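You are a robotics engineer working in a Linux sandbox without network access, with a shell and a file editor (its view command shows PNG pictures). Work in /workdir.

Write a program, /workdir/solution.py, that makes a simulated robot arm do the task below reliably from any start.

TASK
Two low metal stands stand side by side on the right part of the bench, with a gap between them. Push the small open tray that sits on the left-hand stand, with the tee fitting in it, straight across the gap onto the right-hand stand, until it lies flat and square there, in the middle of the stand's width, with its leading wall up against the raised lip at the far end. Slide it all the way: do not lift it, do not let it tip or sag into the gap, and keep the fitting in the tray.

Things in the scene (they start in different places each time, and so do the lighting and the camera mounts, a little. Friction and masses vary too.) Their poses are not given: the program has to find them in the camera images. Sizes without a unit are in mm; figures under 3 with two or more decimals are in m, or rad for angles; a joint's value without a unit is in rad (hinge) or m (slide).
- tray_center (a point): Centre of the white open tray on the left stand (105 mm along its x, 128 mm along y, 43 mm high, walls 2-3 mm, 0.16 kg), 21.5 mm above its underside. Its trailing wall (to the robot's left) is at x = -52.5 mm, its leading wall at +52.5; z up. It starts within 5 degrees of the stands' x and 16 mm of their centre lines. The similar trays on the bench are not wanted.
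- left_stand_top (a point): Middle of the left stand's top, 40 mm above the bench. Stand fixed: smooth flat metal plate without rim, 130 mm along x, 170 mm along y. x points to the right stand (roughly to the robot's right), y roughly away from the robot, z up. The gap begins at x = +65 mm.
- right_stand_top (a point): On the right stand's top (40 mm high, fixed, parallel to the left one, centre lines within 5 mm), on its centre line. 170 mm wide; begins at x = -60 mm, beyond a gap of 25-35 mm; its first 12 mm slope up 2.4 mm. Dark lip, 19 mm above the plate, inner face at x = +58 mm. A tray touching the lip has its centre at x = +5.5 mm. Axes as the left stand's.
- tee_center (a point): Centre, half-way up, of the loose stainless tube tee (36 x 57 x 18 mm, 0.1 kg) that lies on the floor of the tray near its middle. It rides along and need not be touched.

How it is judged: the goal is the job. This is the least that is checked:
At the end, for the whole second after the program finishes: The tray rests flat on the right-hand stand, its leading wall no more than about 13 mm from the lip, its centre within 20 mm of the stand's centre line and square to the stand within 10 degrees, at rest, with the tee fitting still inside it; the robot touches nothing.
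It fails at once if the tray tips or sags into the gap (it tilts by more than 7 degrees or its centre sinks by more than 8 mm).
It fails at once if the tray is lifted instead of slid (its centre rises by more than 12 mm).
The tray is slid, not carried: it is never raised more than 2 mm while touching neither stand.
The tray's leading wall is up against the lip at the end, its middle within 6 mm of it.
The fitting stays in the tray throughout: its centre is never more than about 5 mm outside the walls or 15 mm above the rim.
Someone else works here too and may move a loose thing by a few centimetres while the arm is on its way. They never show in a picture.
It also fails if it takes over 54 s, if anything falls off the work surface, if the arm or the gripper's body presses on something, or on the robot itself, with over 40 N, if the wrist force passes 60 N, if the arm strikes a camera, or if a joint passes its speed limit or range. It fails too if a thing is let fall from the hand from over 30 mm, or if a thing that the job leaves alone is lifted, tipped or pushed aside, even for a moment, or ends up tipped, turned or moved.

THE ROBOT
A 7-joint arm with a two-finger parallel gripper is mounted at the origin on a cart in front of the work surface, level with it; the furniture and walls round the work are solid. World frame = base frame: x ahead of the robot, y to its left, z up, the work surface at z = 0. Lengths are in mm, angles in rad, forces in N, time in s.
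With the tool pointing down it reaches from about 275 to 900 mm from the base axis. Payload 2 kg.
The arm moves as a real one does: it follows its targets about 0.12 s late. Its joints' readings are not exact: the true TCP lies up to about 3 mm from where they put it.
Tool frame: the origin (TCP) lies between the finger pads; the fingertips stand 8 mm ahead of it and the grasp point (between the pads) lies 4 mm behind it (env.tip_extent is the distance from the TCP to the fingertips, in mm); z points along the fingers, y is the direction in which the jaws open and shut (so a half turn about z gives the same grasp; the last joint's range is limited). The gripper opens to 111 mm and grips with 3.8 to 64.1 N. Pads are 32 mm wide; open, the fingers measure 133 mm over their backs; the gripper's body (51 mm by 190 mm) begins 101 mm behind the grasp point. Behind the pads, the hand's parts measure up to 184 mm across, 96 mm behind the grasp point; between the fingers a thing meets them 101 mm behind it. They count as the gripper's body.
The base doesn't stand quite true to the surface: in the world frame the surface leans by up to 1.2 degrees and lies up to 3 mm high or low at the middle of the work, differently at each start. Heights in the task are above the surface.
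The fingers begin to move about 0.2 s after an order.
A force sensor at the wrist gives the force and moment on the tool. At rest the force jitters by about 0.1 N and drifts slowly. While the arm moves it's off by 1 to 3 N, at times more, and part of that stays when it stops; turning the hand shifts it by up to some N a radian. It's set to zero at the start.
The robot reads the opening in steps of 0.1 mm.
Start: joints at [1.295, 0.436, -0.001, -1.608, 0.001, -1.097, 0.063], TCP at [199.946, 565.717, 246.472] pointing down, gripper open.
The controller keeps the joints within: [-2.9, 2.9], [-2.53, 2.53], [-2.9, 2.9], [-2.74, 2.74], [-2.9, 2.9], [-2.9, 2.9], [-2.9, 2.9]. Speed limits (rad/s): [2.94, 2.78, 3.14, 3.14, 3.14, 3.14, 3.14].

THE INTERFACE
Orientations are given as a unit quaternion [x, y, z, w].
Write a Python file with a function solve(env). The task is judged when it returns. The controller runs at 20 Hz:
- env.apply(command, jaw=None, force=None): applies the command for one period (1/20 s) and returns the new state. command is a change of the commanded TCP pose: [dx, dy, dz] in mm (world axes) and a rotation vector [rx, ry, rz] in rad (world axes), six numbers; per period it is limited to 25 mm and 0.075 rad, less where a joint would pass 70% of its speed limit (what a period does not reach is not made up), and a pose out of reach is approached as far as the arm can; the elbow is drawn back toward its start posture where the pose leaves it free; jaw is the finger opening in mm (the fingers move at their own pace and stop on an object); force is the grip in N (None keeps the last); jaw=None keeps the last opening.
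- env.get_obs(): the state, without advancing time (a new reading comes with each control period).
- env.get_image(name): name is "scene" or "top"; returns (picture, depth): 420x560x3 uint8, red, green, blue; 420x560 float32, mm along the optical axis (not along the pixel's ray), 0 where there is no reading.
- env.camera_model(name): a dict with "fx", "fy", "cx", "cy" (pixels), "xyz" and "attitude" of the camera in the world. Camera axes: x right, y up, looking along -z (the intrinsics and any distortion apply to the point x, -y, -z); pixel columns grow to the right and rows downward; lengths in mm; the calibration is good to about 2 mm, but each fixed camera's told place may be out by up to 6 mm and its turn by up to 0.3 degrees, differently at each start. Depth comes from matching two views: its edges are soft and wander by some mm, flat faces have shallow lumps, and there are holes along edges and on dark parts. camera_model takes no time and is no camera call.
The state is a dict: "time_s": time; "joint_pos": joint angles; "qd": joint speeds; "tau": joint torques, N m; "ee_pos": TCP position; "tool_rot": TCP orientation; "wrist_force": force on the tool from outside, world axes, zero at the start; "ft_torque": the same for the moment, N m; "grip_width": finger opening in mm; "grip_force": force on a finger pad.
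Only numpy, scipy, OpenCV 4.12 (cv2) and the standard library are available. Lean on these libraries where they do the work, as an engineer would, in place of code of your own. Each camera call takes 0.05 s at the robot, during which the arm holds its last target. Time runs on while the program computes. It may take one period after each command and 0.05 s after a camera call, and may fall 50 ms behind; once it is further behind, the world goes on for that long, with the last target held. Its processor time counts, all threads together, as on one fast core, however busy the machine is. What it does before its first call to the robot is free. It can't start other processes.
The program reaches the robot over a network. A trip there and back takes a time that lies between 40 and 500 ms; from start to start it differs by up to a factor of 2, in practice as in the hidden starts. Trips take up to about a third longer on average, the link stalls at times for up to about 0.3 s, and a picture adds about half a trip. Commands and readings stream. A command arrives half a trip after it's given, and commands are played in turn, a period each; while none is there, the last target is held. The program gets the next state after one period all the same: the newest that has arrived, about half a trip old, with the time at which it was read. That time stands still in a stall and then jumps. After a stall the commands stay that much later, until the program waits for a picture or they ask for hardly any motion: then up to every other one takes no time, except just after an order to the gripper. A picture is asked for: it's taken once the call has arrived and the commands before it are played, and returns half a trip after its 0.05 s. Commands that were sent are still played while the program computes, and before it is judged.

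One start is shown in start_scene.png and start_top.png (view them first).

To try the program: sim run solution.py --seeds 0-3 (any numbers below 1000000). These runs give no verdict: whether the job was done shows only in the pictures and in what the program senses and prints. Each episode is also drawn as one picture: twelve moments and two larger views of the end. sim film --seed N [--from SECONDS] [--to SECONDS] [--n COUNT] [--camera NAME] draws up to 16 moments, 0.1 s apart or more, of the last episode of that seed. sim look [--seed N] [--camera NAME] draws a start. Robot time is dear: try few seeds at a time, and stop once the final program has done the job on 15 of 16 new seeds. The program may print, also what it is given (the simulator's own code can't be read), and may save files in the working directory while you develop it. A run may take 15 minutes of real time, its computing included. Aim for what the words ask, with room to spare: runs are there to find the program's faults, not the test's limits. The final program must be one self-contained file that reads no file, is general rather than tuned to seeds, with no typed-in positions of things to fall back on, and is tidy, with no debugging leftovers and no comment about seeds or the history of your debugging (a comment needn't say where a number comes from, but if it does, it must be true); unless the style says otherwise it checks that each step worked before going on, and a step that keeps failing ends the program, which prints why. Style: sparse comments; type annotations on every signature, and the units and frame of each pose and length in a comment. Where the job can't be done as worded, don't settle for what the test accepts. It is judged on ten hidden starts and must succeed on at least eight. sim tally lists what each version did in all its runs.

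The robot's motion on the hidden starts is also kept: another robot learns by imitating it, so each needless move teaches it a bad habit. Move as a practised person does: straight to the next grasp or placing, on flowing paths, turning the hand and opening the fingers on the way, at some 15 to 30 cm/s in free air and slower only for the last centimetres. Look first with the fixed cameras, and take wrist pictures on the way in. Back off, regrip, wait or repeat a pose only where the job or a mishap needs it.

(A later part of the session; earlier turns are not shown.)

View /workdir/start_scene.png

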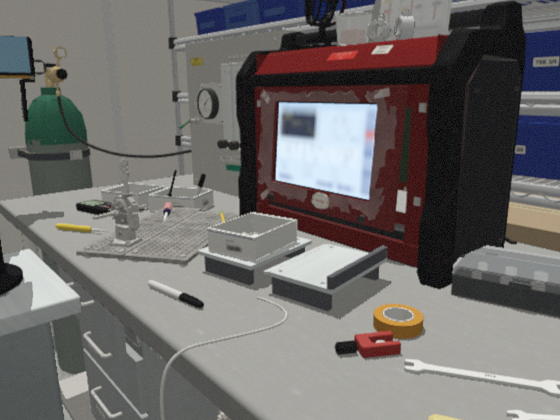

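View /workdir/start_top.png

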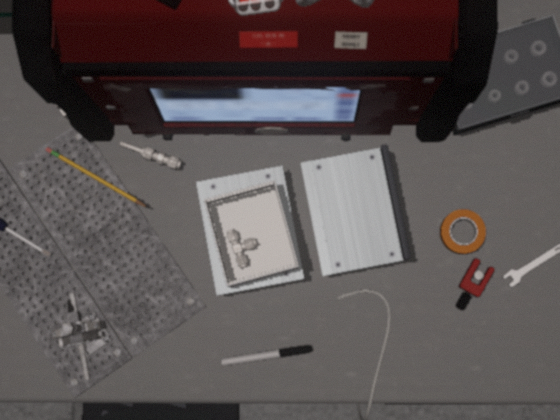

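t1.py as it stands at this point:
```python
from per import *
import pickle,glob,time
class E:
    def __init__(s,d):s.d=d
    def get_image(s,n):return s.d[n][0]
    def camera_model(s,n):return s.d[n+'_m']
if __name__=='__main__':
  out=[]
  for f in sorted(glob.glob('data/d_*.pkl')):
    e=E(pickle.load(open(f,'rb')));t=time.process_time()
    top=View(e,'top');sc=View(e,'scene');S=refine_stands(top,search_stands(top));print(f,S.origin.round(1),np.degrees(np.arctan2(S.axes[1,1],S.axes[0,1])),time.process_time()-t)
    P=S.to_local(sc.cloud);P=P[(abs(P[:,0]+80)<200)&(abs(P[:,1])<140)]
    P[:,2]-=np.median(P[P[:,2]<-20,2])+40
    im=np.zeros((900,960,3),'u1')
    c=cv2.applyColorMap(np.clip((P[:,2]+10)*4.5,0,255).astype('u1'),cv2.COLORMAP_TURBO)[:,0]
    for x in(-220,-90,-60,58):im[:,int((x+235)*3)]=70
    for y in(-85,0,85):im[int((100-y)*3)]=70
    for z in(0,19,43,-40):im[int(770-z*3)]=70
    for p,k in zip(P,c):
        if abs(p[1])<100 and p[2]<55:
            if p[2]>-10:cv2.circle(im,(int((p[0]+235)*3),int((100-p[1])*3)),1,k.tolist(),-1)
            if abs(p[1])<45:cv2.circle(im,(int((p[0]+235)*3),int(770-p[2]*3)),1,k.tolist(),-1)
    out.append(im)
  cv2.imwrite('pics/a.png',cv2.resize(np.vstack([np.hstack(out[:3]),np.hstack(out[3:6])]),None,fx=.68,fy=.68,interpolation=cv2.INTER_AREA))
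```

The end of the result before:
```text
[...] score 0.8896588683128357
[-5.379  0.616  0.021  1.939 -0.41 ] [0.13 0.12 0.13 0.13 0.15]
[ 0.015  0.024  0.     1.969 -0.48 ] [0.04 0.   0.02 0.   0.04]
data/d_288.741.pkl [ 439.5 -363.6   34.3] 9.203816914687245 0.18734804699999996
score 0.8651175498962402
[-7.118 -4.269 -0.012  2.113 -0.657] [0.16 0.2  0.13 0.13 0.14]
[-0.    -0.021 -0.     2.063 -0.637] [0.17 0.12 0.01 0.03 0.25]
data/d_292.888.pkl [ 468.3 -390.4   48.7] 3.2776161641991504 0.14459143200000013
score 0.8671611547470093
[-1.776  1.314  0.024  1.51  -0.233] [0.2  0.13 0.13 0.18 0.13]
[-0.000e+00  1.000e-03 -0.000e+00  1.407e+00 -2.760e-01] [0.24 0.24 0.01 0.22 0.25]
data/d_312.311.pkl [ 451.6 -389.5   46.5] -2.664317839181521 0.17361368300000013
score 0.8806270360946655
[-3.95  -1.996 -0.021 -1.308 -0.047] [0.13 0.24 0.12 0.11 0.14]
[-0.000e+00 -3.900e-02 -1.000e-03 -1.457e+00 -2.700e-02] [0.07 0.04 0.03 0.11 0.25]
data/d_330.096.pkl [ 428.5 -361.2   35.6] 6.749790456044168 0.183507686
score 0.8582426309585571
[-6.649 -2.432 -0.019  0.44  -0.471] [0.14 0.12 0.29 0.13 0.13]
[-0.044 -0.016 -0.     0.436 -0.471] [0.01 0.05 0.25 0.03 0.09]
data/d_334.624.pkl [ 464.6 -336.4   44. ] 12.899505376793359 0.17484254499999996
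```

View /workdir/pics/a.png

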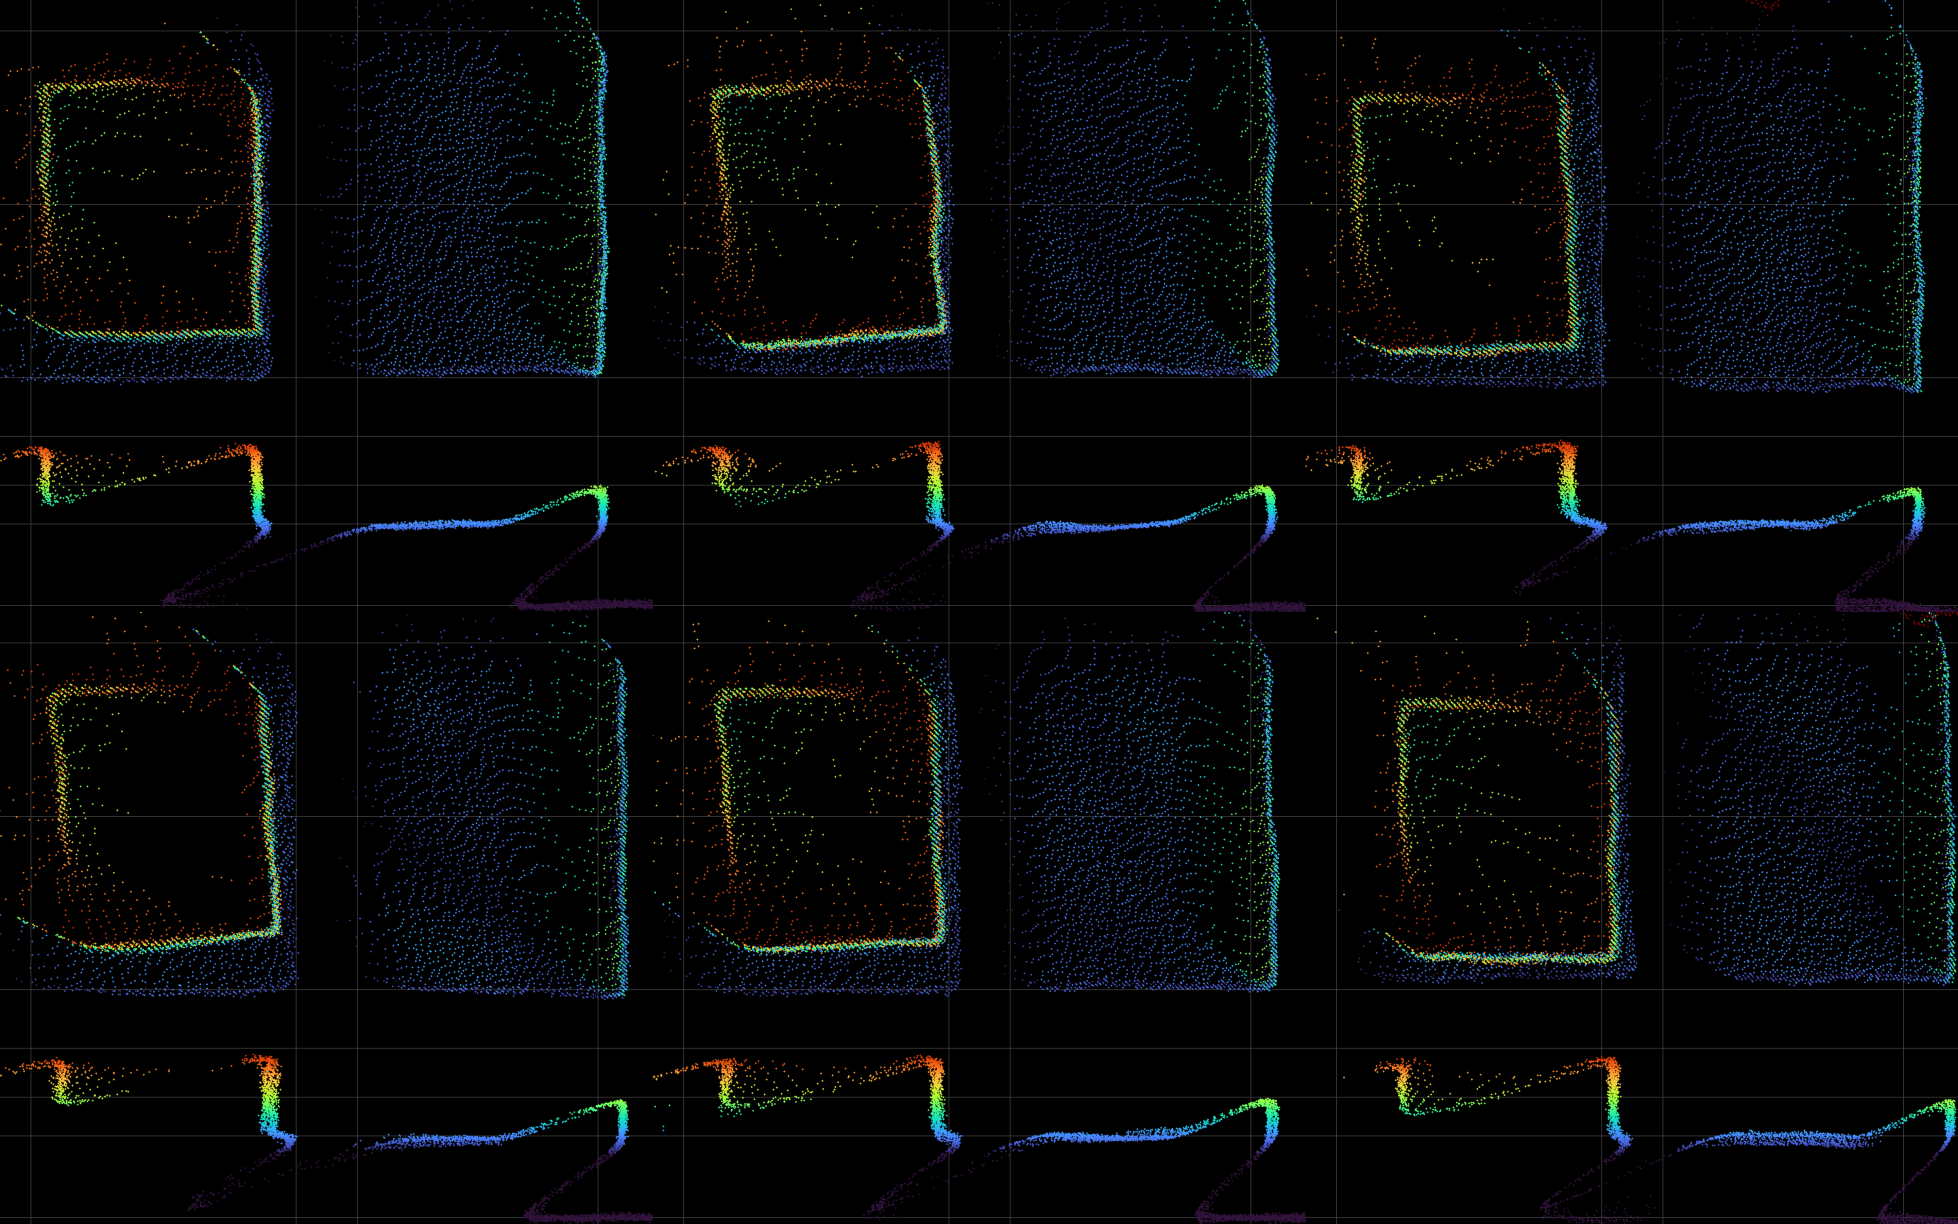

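```bash
cd /workdir; cat > per2.py <<'E'


def within(points: Array, low: Array, high: Array) -> Array:
    return points[np.all((points > low) & (points < high), axis=1)]


def register_stand(scene: View, frame: Frame) -> Frame:
    """The stand frame as the scene camera's depth places it."""
    cloud = within(frame.to_local(scene.cloud), [-70, -110, -30], [95, 90, 40])
    z=np.median(within(cloud, [-35, -55, -25], [10, 45, 25])[:,2])
    x=np.median(within(cloud, [45, -60, z+1], [90, 50, z+12])[:,0])
    e=within(cloud, [x-100, -105, z-6], [x-25, -60, z+4])
    y=np.percentile(e[:,1],8)
    y=np.median(e[e[:,1]<y+3,1])
    print('reg',np.round([x-66,y+85,z],1))
    return frame.moved([x-66,y+85,z])


def find_tray(scene: View, stand: Frame) -> Array:
    points = within(stand.to_local(scene.cloud), [-275, -125, 21], [64, 125, 36])[:, :2]
    walls = np.array([[-50.0, 52.5], [-63.0, 61.0]])
    best=(0,None)
    edges=np.arange(-400,401,1.0)
    for yaw in np.radians(np.arange(-30,31,2.0)):
        q=points@turn_z(yaw)[:2,:2];s=0;c=[]
        for k in range(2):
            h=np.histogram(q[:,k,None]-walls[k],edges)[0]
            h=np.convolve(h,[1,2,2,2,1],'same');s+=h.max();c.append(edges[h.argmax()]+.5)
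        if s>best[0]:best=(s,np.r_[turn_z(yaw)[:2,:2]@c,yaw])
    def misfit(p):
        q=(points-p[:2])@turn_z(p[2])[:2,:2]
        return np.maximum(walls[:,0]-q,q-walls[:,1]).max(axis=1)
    fit=least_squares(misfit,best[1],loss='cauchy',x_scale=[1,1,.02])
    print('tray',fit.x[:2].round(1),np.degrees(fit.x[2]).round(1),len(points),(abs(fit.fun)<2.5).sum())
    return fit.x
E
cat > ex.py <<'E'
import pickle
def solve(env):
    top=View(env,'top');sc=View(env,'scene')
    T=refine_stands(top,search_stands(top));C=register_stand(sc,T);tray=find_tray(sc,C)
    S=Frame((T.origin+C.origin)/2,T.axes)
    o=env.get_obs();st={'p':o['ee_pos'].copy(),'R':Rotation.from_quat(o['tool_rot']),'o':o}
    log=[];shots=[]
    def cmd(p,R):
        o=env.apply(np.r_[p-st['p'],(R*st['R'].inv()).as_rotvec()],jaw=70);st.update(p=p,R=R,o=o)
        log.append(np.r_[o['time_s'],S.to_local(p),S.to_local(o['ee_pos']),o['wrist_force']@S.axes,o['joint_pos']]);return o
    def shot():
        for i in range(4):cmd(st['p'],st['R'])
        v=View(env,'scene');t=View(env,'top');o=env.get_obs();shots.append((v.__dict__|{'camera':v.camera.__dict__},t.picture,o))
        print('err',(o['ee_pos']-st['p']).round(2),(Rotation.from_quat(o['tool_rot'])*st['R'].inv()).as_rotvec().round(4),o['joint_pos'].round(2));return find_tray(v,C)
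    Rg=Rotation.from_matrix(S.axes*[-1,1,-1]);R0=st['R'];p0=st['p']
    def line(p,v):
        a=st['p'];n=int(np.linalg.norm(p-a)/v*20*1.5)+1
        for s in np.arange(1,n+1)/n:cmd(a+(p-a)*s*s*(3-2*s),Rg)
    h=S.to_world([tray[0]-52.5-16-20,tray[1],75]);a=np.r_[h[:2],p0[2]]
    for s in np.arange(1,71)/70:
        s=s*s*(3-2*s);cmd(p0+(a-p0)*s,Rotation.from_rotvec((Rg*R0.inv()).as_rotvec()*s)*R0)
    shot();line(h,200);tray=shot()
    y=tray[1]-52.5*np.sin(tray[2])
    line(S.to_world([tray[0]-52.5-16-20,y,75]),100)
    line(S.to_world([tray[0]-52.5-16-20,y,22]),100);shot()
    line(S.to_world([-63-15,0,22]),80);shot()
    f0=st['o']['wrist_force']@S.axes[:,0]
    for i in range(150):
        o=cmd(st['p']+S.axes[:,0]*.2,Rg)
        if o['wrist_force']@S.axes[:,0]-f0<-7:break
    shot()
    line(st['p']-S.axes[:,0]*15,60);line(st['p']+[0,0,60],150);shot()
    pickle.dump((np.array(log),shots,S.__dict__,C.__dict__,T.__dict__),open('data/e_%.0f.pkl'%top.camera.origin[0],'wb'))
E
cat per.py per2.py > pp.py; cat pp.py ex.py > e1.py
python3 -c "
from pp import *
from t1 import E,pickle,glob
for f in sorted(glob.glob('data/d_*.pkl')):
    e=E(pickle.load(open(f,'rb')));top=View(e,'top');sc=View(e,'scene')
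    find_tray(sc,register_stand(sc,refine_stands(top,search_stands(top))))
" | grep -E 'reg|tray' && sim run e1.py --seeds 0-2
```

```text
reg [-5.5  3.3 -9.9]
tray [-156.7   -4.3] 0.5 1333 984
reg [2.2 3.7 1.9]
tray [-151.5   -7.1] 4.2 1259 960
reg [ -0.6  -4.5 -11.3]
tray [-157.7   -4.4] 2.2 1167 889
reg [ 4.3 -0.3 -3.2]
tray [-159.5    1.9] 3.8 1162 875
reg [2.4 1.7 8.2]
tray [-150.8   -2.2] 2.2 1284 987
reg [14.5  5.6 -5.3]
tray [-151.4  -12.4] -0.5 1355 951
seed 0: ran (21.38 s, 0.2 s of it while the program computed)
  peaks (forces smoothed over 0.04 s; joint_speed as a share of its limit): {'wrist_N': 16.74, 'joint_speed': 0.32}
  printed:
    score 0.8671611547470093
    [-1.776  1.314  0.024  1.51  -0.233] [0.2  0.13 0.13 0.18 0.13]
    [-0.000e+00  1.000e-03 -0.000e+00  1.407e+00 -2.760e-01] [0.24 0.24 0.01 0.22 0.25]
    reg [ 4.3 -0.3 -3.4]
    tray [-159.1    1.9] 3.5 1205 865
    err [0.26 0.69 0.81] [ 0.0016 -0.0001  0.0005] [-0.    0.32 -0.29 -1.82  0.12 -1.03 -1.86]
    tray [-158.8    2.2] 4.0 1187 876
    err [0.38 0.46 1.13] [ 0.0014 -0.001   0.    ] [-0.09  0.46 -0.19 -1.97  0.15 -0.73 -1.89]
    tray [-158.8    1.4] 3.8 1202 890
    err [0.24 0.46 0.77] [ 0.0015 -0.0002 -0.    ] [-0.13  0.53 -0.14 -2.02  0.15 -0.6  -1.89]
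    tray [-159.5    1.7] 3.5 1218 882
    err [0.27 0.47 0.57] [0.0017 0.0002 0.0002] [-0.5   0.6  -0.06 -1.86  0.07 -0.69 -2.13]
    tray [-9.  -2.4] -0.1 1479 1151
    err [-0.01  3.62  0.72] [0.0066 0.0023 0.0025] [-0.54  0.61 -0.03 -1.85  0.05 -0.7  -2.13]
    tray [ 2.9 -2.5] -0.8 1614 1350
    err [0.05 0.36 0.59] [ 0.0013  0.0003 -0.0002] [-0.51  0.51 -0.04 -1.83  0.04 -0.81 -2.1 ]
    tray [ 2.7 -3. ] -0.6 1619 1234
seed 1: ran (24.52 s, 0.23 s of it while the program computed)
  peaks (forces smoothed over 0.04 s; joint_speed as a share of its limit): {'wrist_N': 18.38, 'joint_speed': 0.34}
  printed:
    score 0.8582426309585571
    [-6.649 -2.432 -0.019  0.44  -0.471] [0.14 0.12 0.29 0.13 0.13]
    [-0.044 -0.016 -0.     0.436 -0.471] [0.01 0.05 0.25 0.03 0.09]
    reg [13.6  5.7 -6.6]
    tray [-149.4  -12.6] 0.4 1302 953
    err [0.29 0.48 0.36] [ 0.0009 -0.0001  0.0002] [ 0.12  0.22 -0.35 -1.95  0.09 -1.   -2.07]
    tray [-149.2  -12.3] 0.6 1291 991
    err [0.4  0.4  0.74] [ 0.0008 -0.0009 -0.0001] [ 0.01  0.4  -0.24 -2.11  0.15 -0.67 -2.12]
    tray [-149.4  -12.7] 0.2 1334 949
    err [0.23 0.34 0.39] [ 0.0008 -0.0001 -0.0002] [-0.05  0.49 -0.17 -2.16  0.16 -0.53 -2.14]
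    tray [-149.5  -11.9] 0.0 1449 973
    err [0.29 0.43 0.14] [0.001  0.0004 0.0001] [-0.39  0.59 -0.09 -1.93  0.07 -0.65 -2.32]
    tray [-14.   -1.5] -0.8 1586 1168
    err [-1.02  3.62  0.31] [0.0062 0.0044 0.0024] [-0.44  0.6  -0.05 -1.9   0.04 -0.67 -2.32]
    tray [ 5.3 -2.4] -1.0 1691 1179
    err [0.02 0.34 0.02] [ 0.0008  0.0008 -0.0002] [-0.42  0.49 -0.07 -1.89  0.03 -0.78 -2.3 ]
    tray [ 5.5 -2.4] -0.4 1558 1125
seed 2: ran (21.69 s, 0.1 s of it while the program computed)
  peaks (forces smoothed over 0.04 s; joint_speed as a share of its limit): {'wrist_N': 16.87, 'joint_speed': 0.34}
  printed:
    score 0.8651175498962402
    [-7.118 -4.269 -0.012  2.113 -0.657] [0.16 0.2  0.13 0.13 0.14]
    [-0.    -0.021 -0.     2.063 -0.637] [0.17 0.12 0.01 0.03 0.25]
    reg [  0.1  -4.7 -10.8]
    tray [-157.8   -4.2] 2.0 1274 894
    err [0.31 0.77 0.82] [ 0.0016 -0.0001  0.0007] [ 0.01  0.29 -0.31 -1.86  0.13 -1.   -1.99]
    tray [-158.2   -4. ] 2.5 1241 857
    err [0.41 0.47 1.16] [ 0.0014 -0.0009  0.0001] [-0.09  0.44 -0.21 -2.01  0.16 -0.7  -2.03]
    tray [-157.8   -4.4] 3.1 1220 900
    err [0.25 0.47 0.78] [ 0.0015 -0.0001  0.    ] [-0.14  0.51 -0.15 -2.06  0.17 -0.57 -2.03]
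    tray [-157.5   -3.8] 2.1 1420 884
    err [0.31 0.51 0.56] [0.0017 0.0003 0.0003] [-0.5   0.61 -0.06 -1.86  0.08 -0.68 -2.24]
    tray [-12.5  -2. ] -1.2 1700 1155
    err [-0.32  3.48  0.73] [0.0066 0.0029 0.0022] [-0.55  0.61 -0.03 -1.84  0.06 -0.7  -2.24]
    tray [ 2.  -2.3] -0.5 1702 1191
    err [0.1  0.37 0.56] [ 0.0014  0.0004 -0.0001] [-0.52  0.52 -0.03 -1.82  0.05 -0.81 -2.21]
    tray [ 2.4 -1.8] -0.8 1686 1248
seed 0 drawn, picture: /workdir/pics/film_9_0.png
seed 1 drawn, picture: /workdir/pics/film_9_1.png
seed 2 drawn, picture: /workdir/pics/film_9_2.png
3 run
```

```bash
cd /workdir; cat > t2.py <<'E'
from pp import *
import pickle,glob
np.set_printoptions(suppress=True,linewidth=200,precision=1)
rows=[];r2=[]
for f in sorted(glob.glob('data/e_*.pkl')):
    log,shots,S,C,T=pickle.load(open(f,'rb'))
    rows.append(np.hstack([cv2.resize(shots[k][0]['picture'][80:320,170:410,::-1],None,fx=2,fy=2,interpolation=cv2.INTER_CUBIC) for k in(1,4)]+[cv2.resize(shots[k][1][90:330,180:420,::-1],None,fx=2,fy=2,interpolation=cv2.INTER_CUBIC) for k in(1,5)]))
    v,_,o=shots[1]
    H=Frame(o['ee_pos'],Rotation.from_quat(o['tool_rot']).as_matrix()*[-1,1,-1])
    P=within(H.to_local(v['cloud']),[-50,-120,-20],[60,110,230]);im=np.zeros((760,1000,3),'u1')
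    for z in range(0,230,50):im[700-z*3]=70
    for x in(0,25.5):im[:,int(150+3*x)]=70
    for x in(0,-95,95):im[:,int(670+3*x)]=70
    for p in P:
        im[int(700-p[2]*3),int(150+3*p[0])]=255;im[int(700-p[2]*3),int(670+3*p[1])]=255
    r2.append(im)
    if '312' in f:print(log[125::3,:10])
cv2.imwrite('pics/a.png',np.vstack(rows));cv2.imwrite('pics/b.png',np.vstack([np.hstack(r2[:2]),np.hstack([r2[2],cv2.resize(v['picture'][60:250,130:380,::-1],None,fx=4,fy=4,interpolation=cv2.INTER_CUBIC)])]))
E
python3 t2.py
```

View /workdir/pics/a.png

View /workdir/pics/b.png

View /workdir/pics/film_9_1.png

```text
[[   9.4 -241.7   -2.    22.  -247.6   -2.    22.7   -0.2   -0.3    0. ]
 [   9.4 -236.2   -2.    22.  -247.2   -2.    22.7   -0.2   -0.3    0.2]
 [   9.7 -229.2   -1.9   22.  -243.5   -2.5   22.5    0.5    0.1    0.1]
 [   9.8 -220.8   -1.8   22.  -240.2   -2.    22.9   -0.4   -0.5   -0. ]
 [  10.  -211.4   -1.7   22.  -233.5   -1.3   23.5   -0.4   -1.2   -0.5]
 [  10.1 -201.    -1.5   22.  -226.2   -1.3   23.2   -0.6    0.3    0.3]
 [  10.3 -190.    -1.4   22.  -217.3   -1.5   22.8   -1.4   -1.4    0.2]
 [  10.4 -178.4   -1.2   22.  -207.5   -1.5   22.7   -1.3   -1.     1. ]
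 [  10.6 -166.6   -1.1   22.  -196.8   -1.3   22.7   -0.8    0.1    0.8]
 [  10.7 -154.7   -1.    22.  -185.5   -1.2   22.7   -0.3    0.1    1.3]
 [  10.9 -143.    -0.8   22.  -173.9   -1.    22.7   -0.2   -0.7    0.5]
 [  11.  -131.6   -0.7   22.  -162.7   -0.9   22.7   -0.6    0.1    0.1]
 [  11.2 -120.7   -0.5   22.  -150.2   -0.7   22.7   -1.4   -1.1    0.2]
 [  11.3 -110.6   -0.4   22.  -137.9   -0.6   22.7   -0.2   -0.9    0.7]
 [  11.5 -101.5   -0.3   22.  -127.4   -0.4   22.7   -0.4    0.3   -0. ]
 [  11.6  -93.6   -0.2   22.  -117.4   -0.3   22.7   -0.8   -0.6    0.7]
 [  11.8  -87.1   -0.1   22.  -107.2   -0.2   22.7   -0.2   -0.     0.9]
 [  11.9  -82.2   -0.1   22.   -98.6   -0.1   22.7   -0.6    0.4    1.1]
 [  12.   -79.1   -0.    22.   -92.    -0.    22.7   -0.5   -0.4    0.3]
 [  12.2  -78.     0.    22.   -86.     0.1   22.7   -0.4   -0.2    0.6]
 [  12.4  -78.     0.    22.   -81.2    0.1   22.7   -1.2   -0.     0.3]
 [  13.3  -77.6    0.    22.   -78.5    0.2   22.6   -0.6    0.1   -0. ]
 [  13.5  -77.     0.    22.   -78.4    0.2   22.6   -0.8    0.1   -0. ]
 [  13.6  -76.4    0.    22.   -78.3    0.2   22.5   -0.9   -0.1    0.6]
 [  13.8  -75.8    0.    22.   -77.7   -0.    22.5   -0.5   -0.1    0.6]
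 [  13.9  -75.2    0.    22.   -77.1   -0.2   22.4   -0.9   -0.1    0.7]
 [  14.1  -74.6    0.    22.   -76.5   -0.2   22.5   -0.8   -0.5   -0.3]
 [  14.2  -74.     0.    22.   -75.8    0.    22.7   -0.7   -0.3   -0.3]
 [  14.4  -73.4    0.    22.   -75.2    0.2   22.8   -0.5   -0.3   -0.5]
 [  14.5  -72.8    0.    22.   -74.6    0.2   22.9   -0.7   -0.1   -0.2]
 [  14.7  -72.2    0.    22.   -74.     0.3   23.    -0.7   -0.3   -0.5]
 [  14.8  -71.6    0.    22.   -73.4    0.3   23.1   -0.6   -0.5   -0.6]
 [  15.   -71.     0.    22.   -72.7    0.4   23.2   -0.6   -0.2   -0.4]
 [  15.1  -70.4    0.    22.   -72.2    0.4   23.1   -0.9   -0.4    0.7]
 [  15.3  -69.8    0.    22.   -71.6    0.3   22.9   -0.9   -0.1    0.6]
 [  15.4  -69.2    0.    22.   -71.     0.2   22.8   -0.7   -0.2    0.7]
 [  15.6  -68.6    0.    22.   -70.4    0.2   22.7   -0.5   -0.2    0.6]
 [  15.7  -68.     0.    22.   -69.8    0.2   22.7   -0.9    0.1    0.7]
 [  15.9  -67.4    0.    22.   -69.2    0.2   22.7   -0.8    0.     0.5]
 [  16.   -66.8    0.    22.   -68.6    0.2   22.7   -0.8   -0.1    0.8]
 [  16.2  -66.2    0.    22.   -68.     0.2   22.7   -1.     0.     0.5]
 [  16.3  -65.6    0.    22.   -67.4    0.2   22.7   -0.7   -0.1    0.6]
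 [  16.5  -65.     0.    22.   -67.3    0.1   22.7   -2.6   -0.7    2.3]
 [  16.6  -64.4    0.    22.   -67.2    0.    22.7   -5.8   -0.9    4.7]
 [  16.8  -63.8    0.    22.   -67.2   -0.    22.7   -7.2   -1.1    5.9]
 [  16.9  -63.4    0.    22.   -67.1   -0.1   22.7   -8.8   -1.2    7.4]
 [  17.1  -63.4    0.    22.   -67.1   -0.1   22.7  -10.5   -1.4    9.2]
 [  18.   -68.1    0.    22.   -67.    -0.2   22.7  -11.9   -1.9   10.5]
 [  18.2  -76.1    0.    22.   -67.    -0.2   22.7  -12.    -2.    10.3]
 [  18.3  -78.4   -0.    23.   -67.4    0.4   22.1    0.3   -0.    -0. ]
 [  18.5  -78.6   -0.1   35.5  -73.4   -0.2   21.7    0.    -0.3   -0.6]
 [  18.6  -78.8   -0.1   55.5  -78.9    0.6   23.    -0.8   -0.5   -0.3]
 [  18.8  -79.1   -0.2   73.9  -79.9   -1.    29.5   -0.1   -0.4   -0.3]
 [  18.9  -79.2   -0.3   82.   -79.1   -0.2   50.9   -0.     0.6   -0.2]
 [  19.1  -79.2   -0.3   82.   -78.9    0.7   71.8    0.3   -1.2   -0.6]]
```

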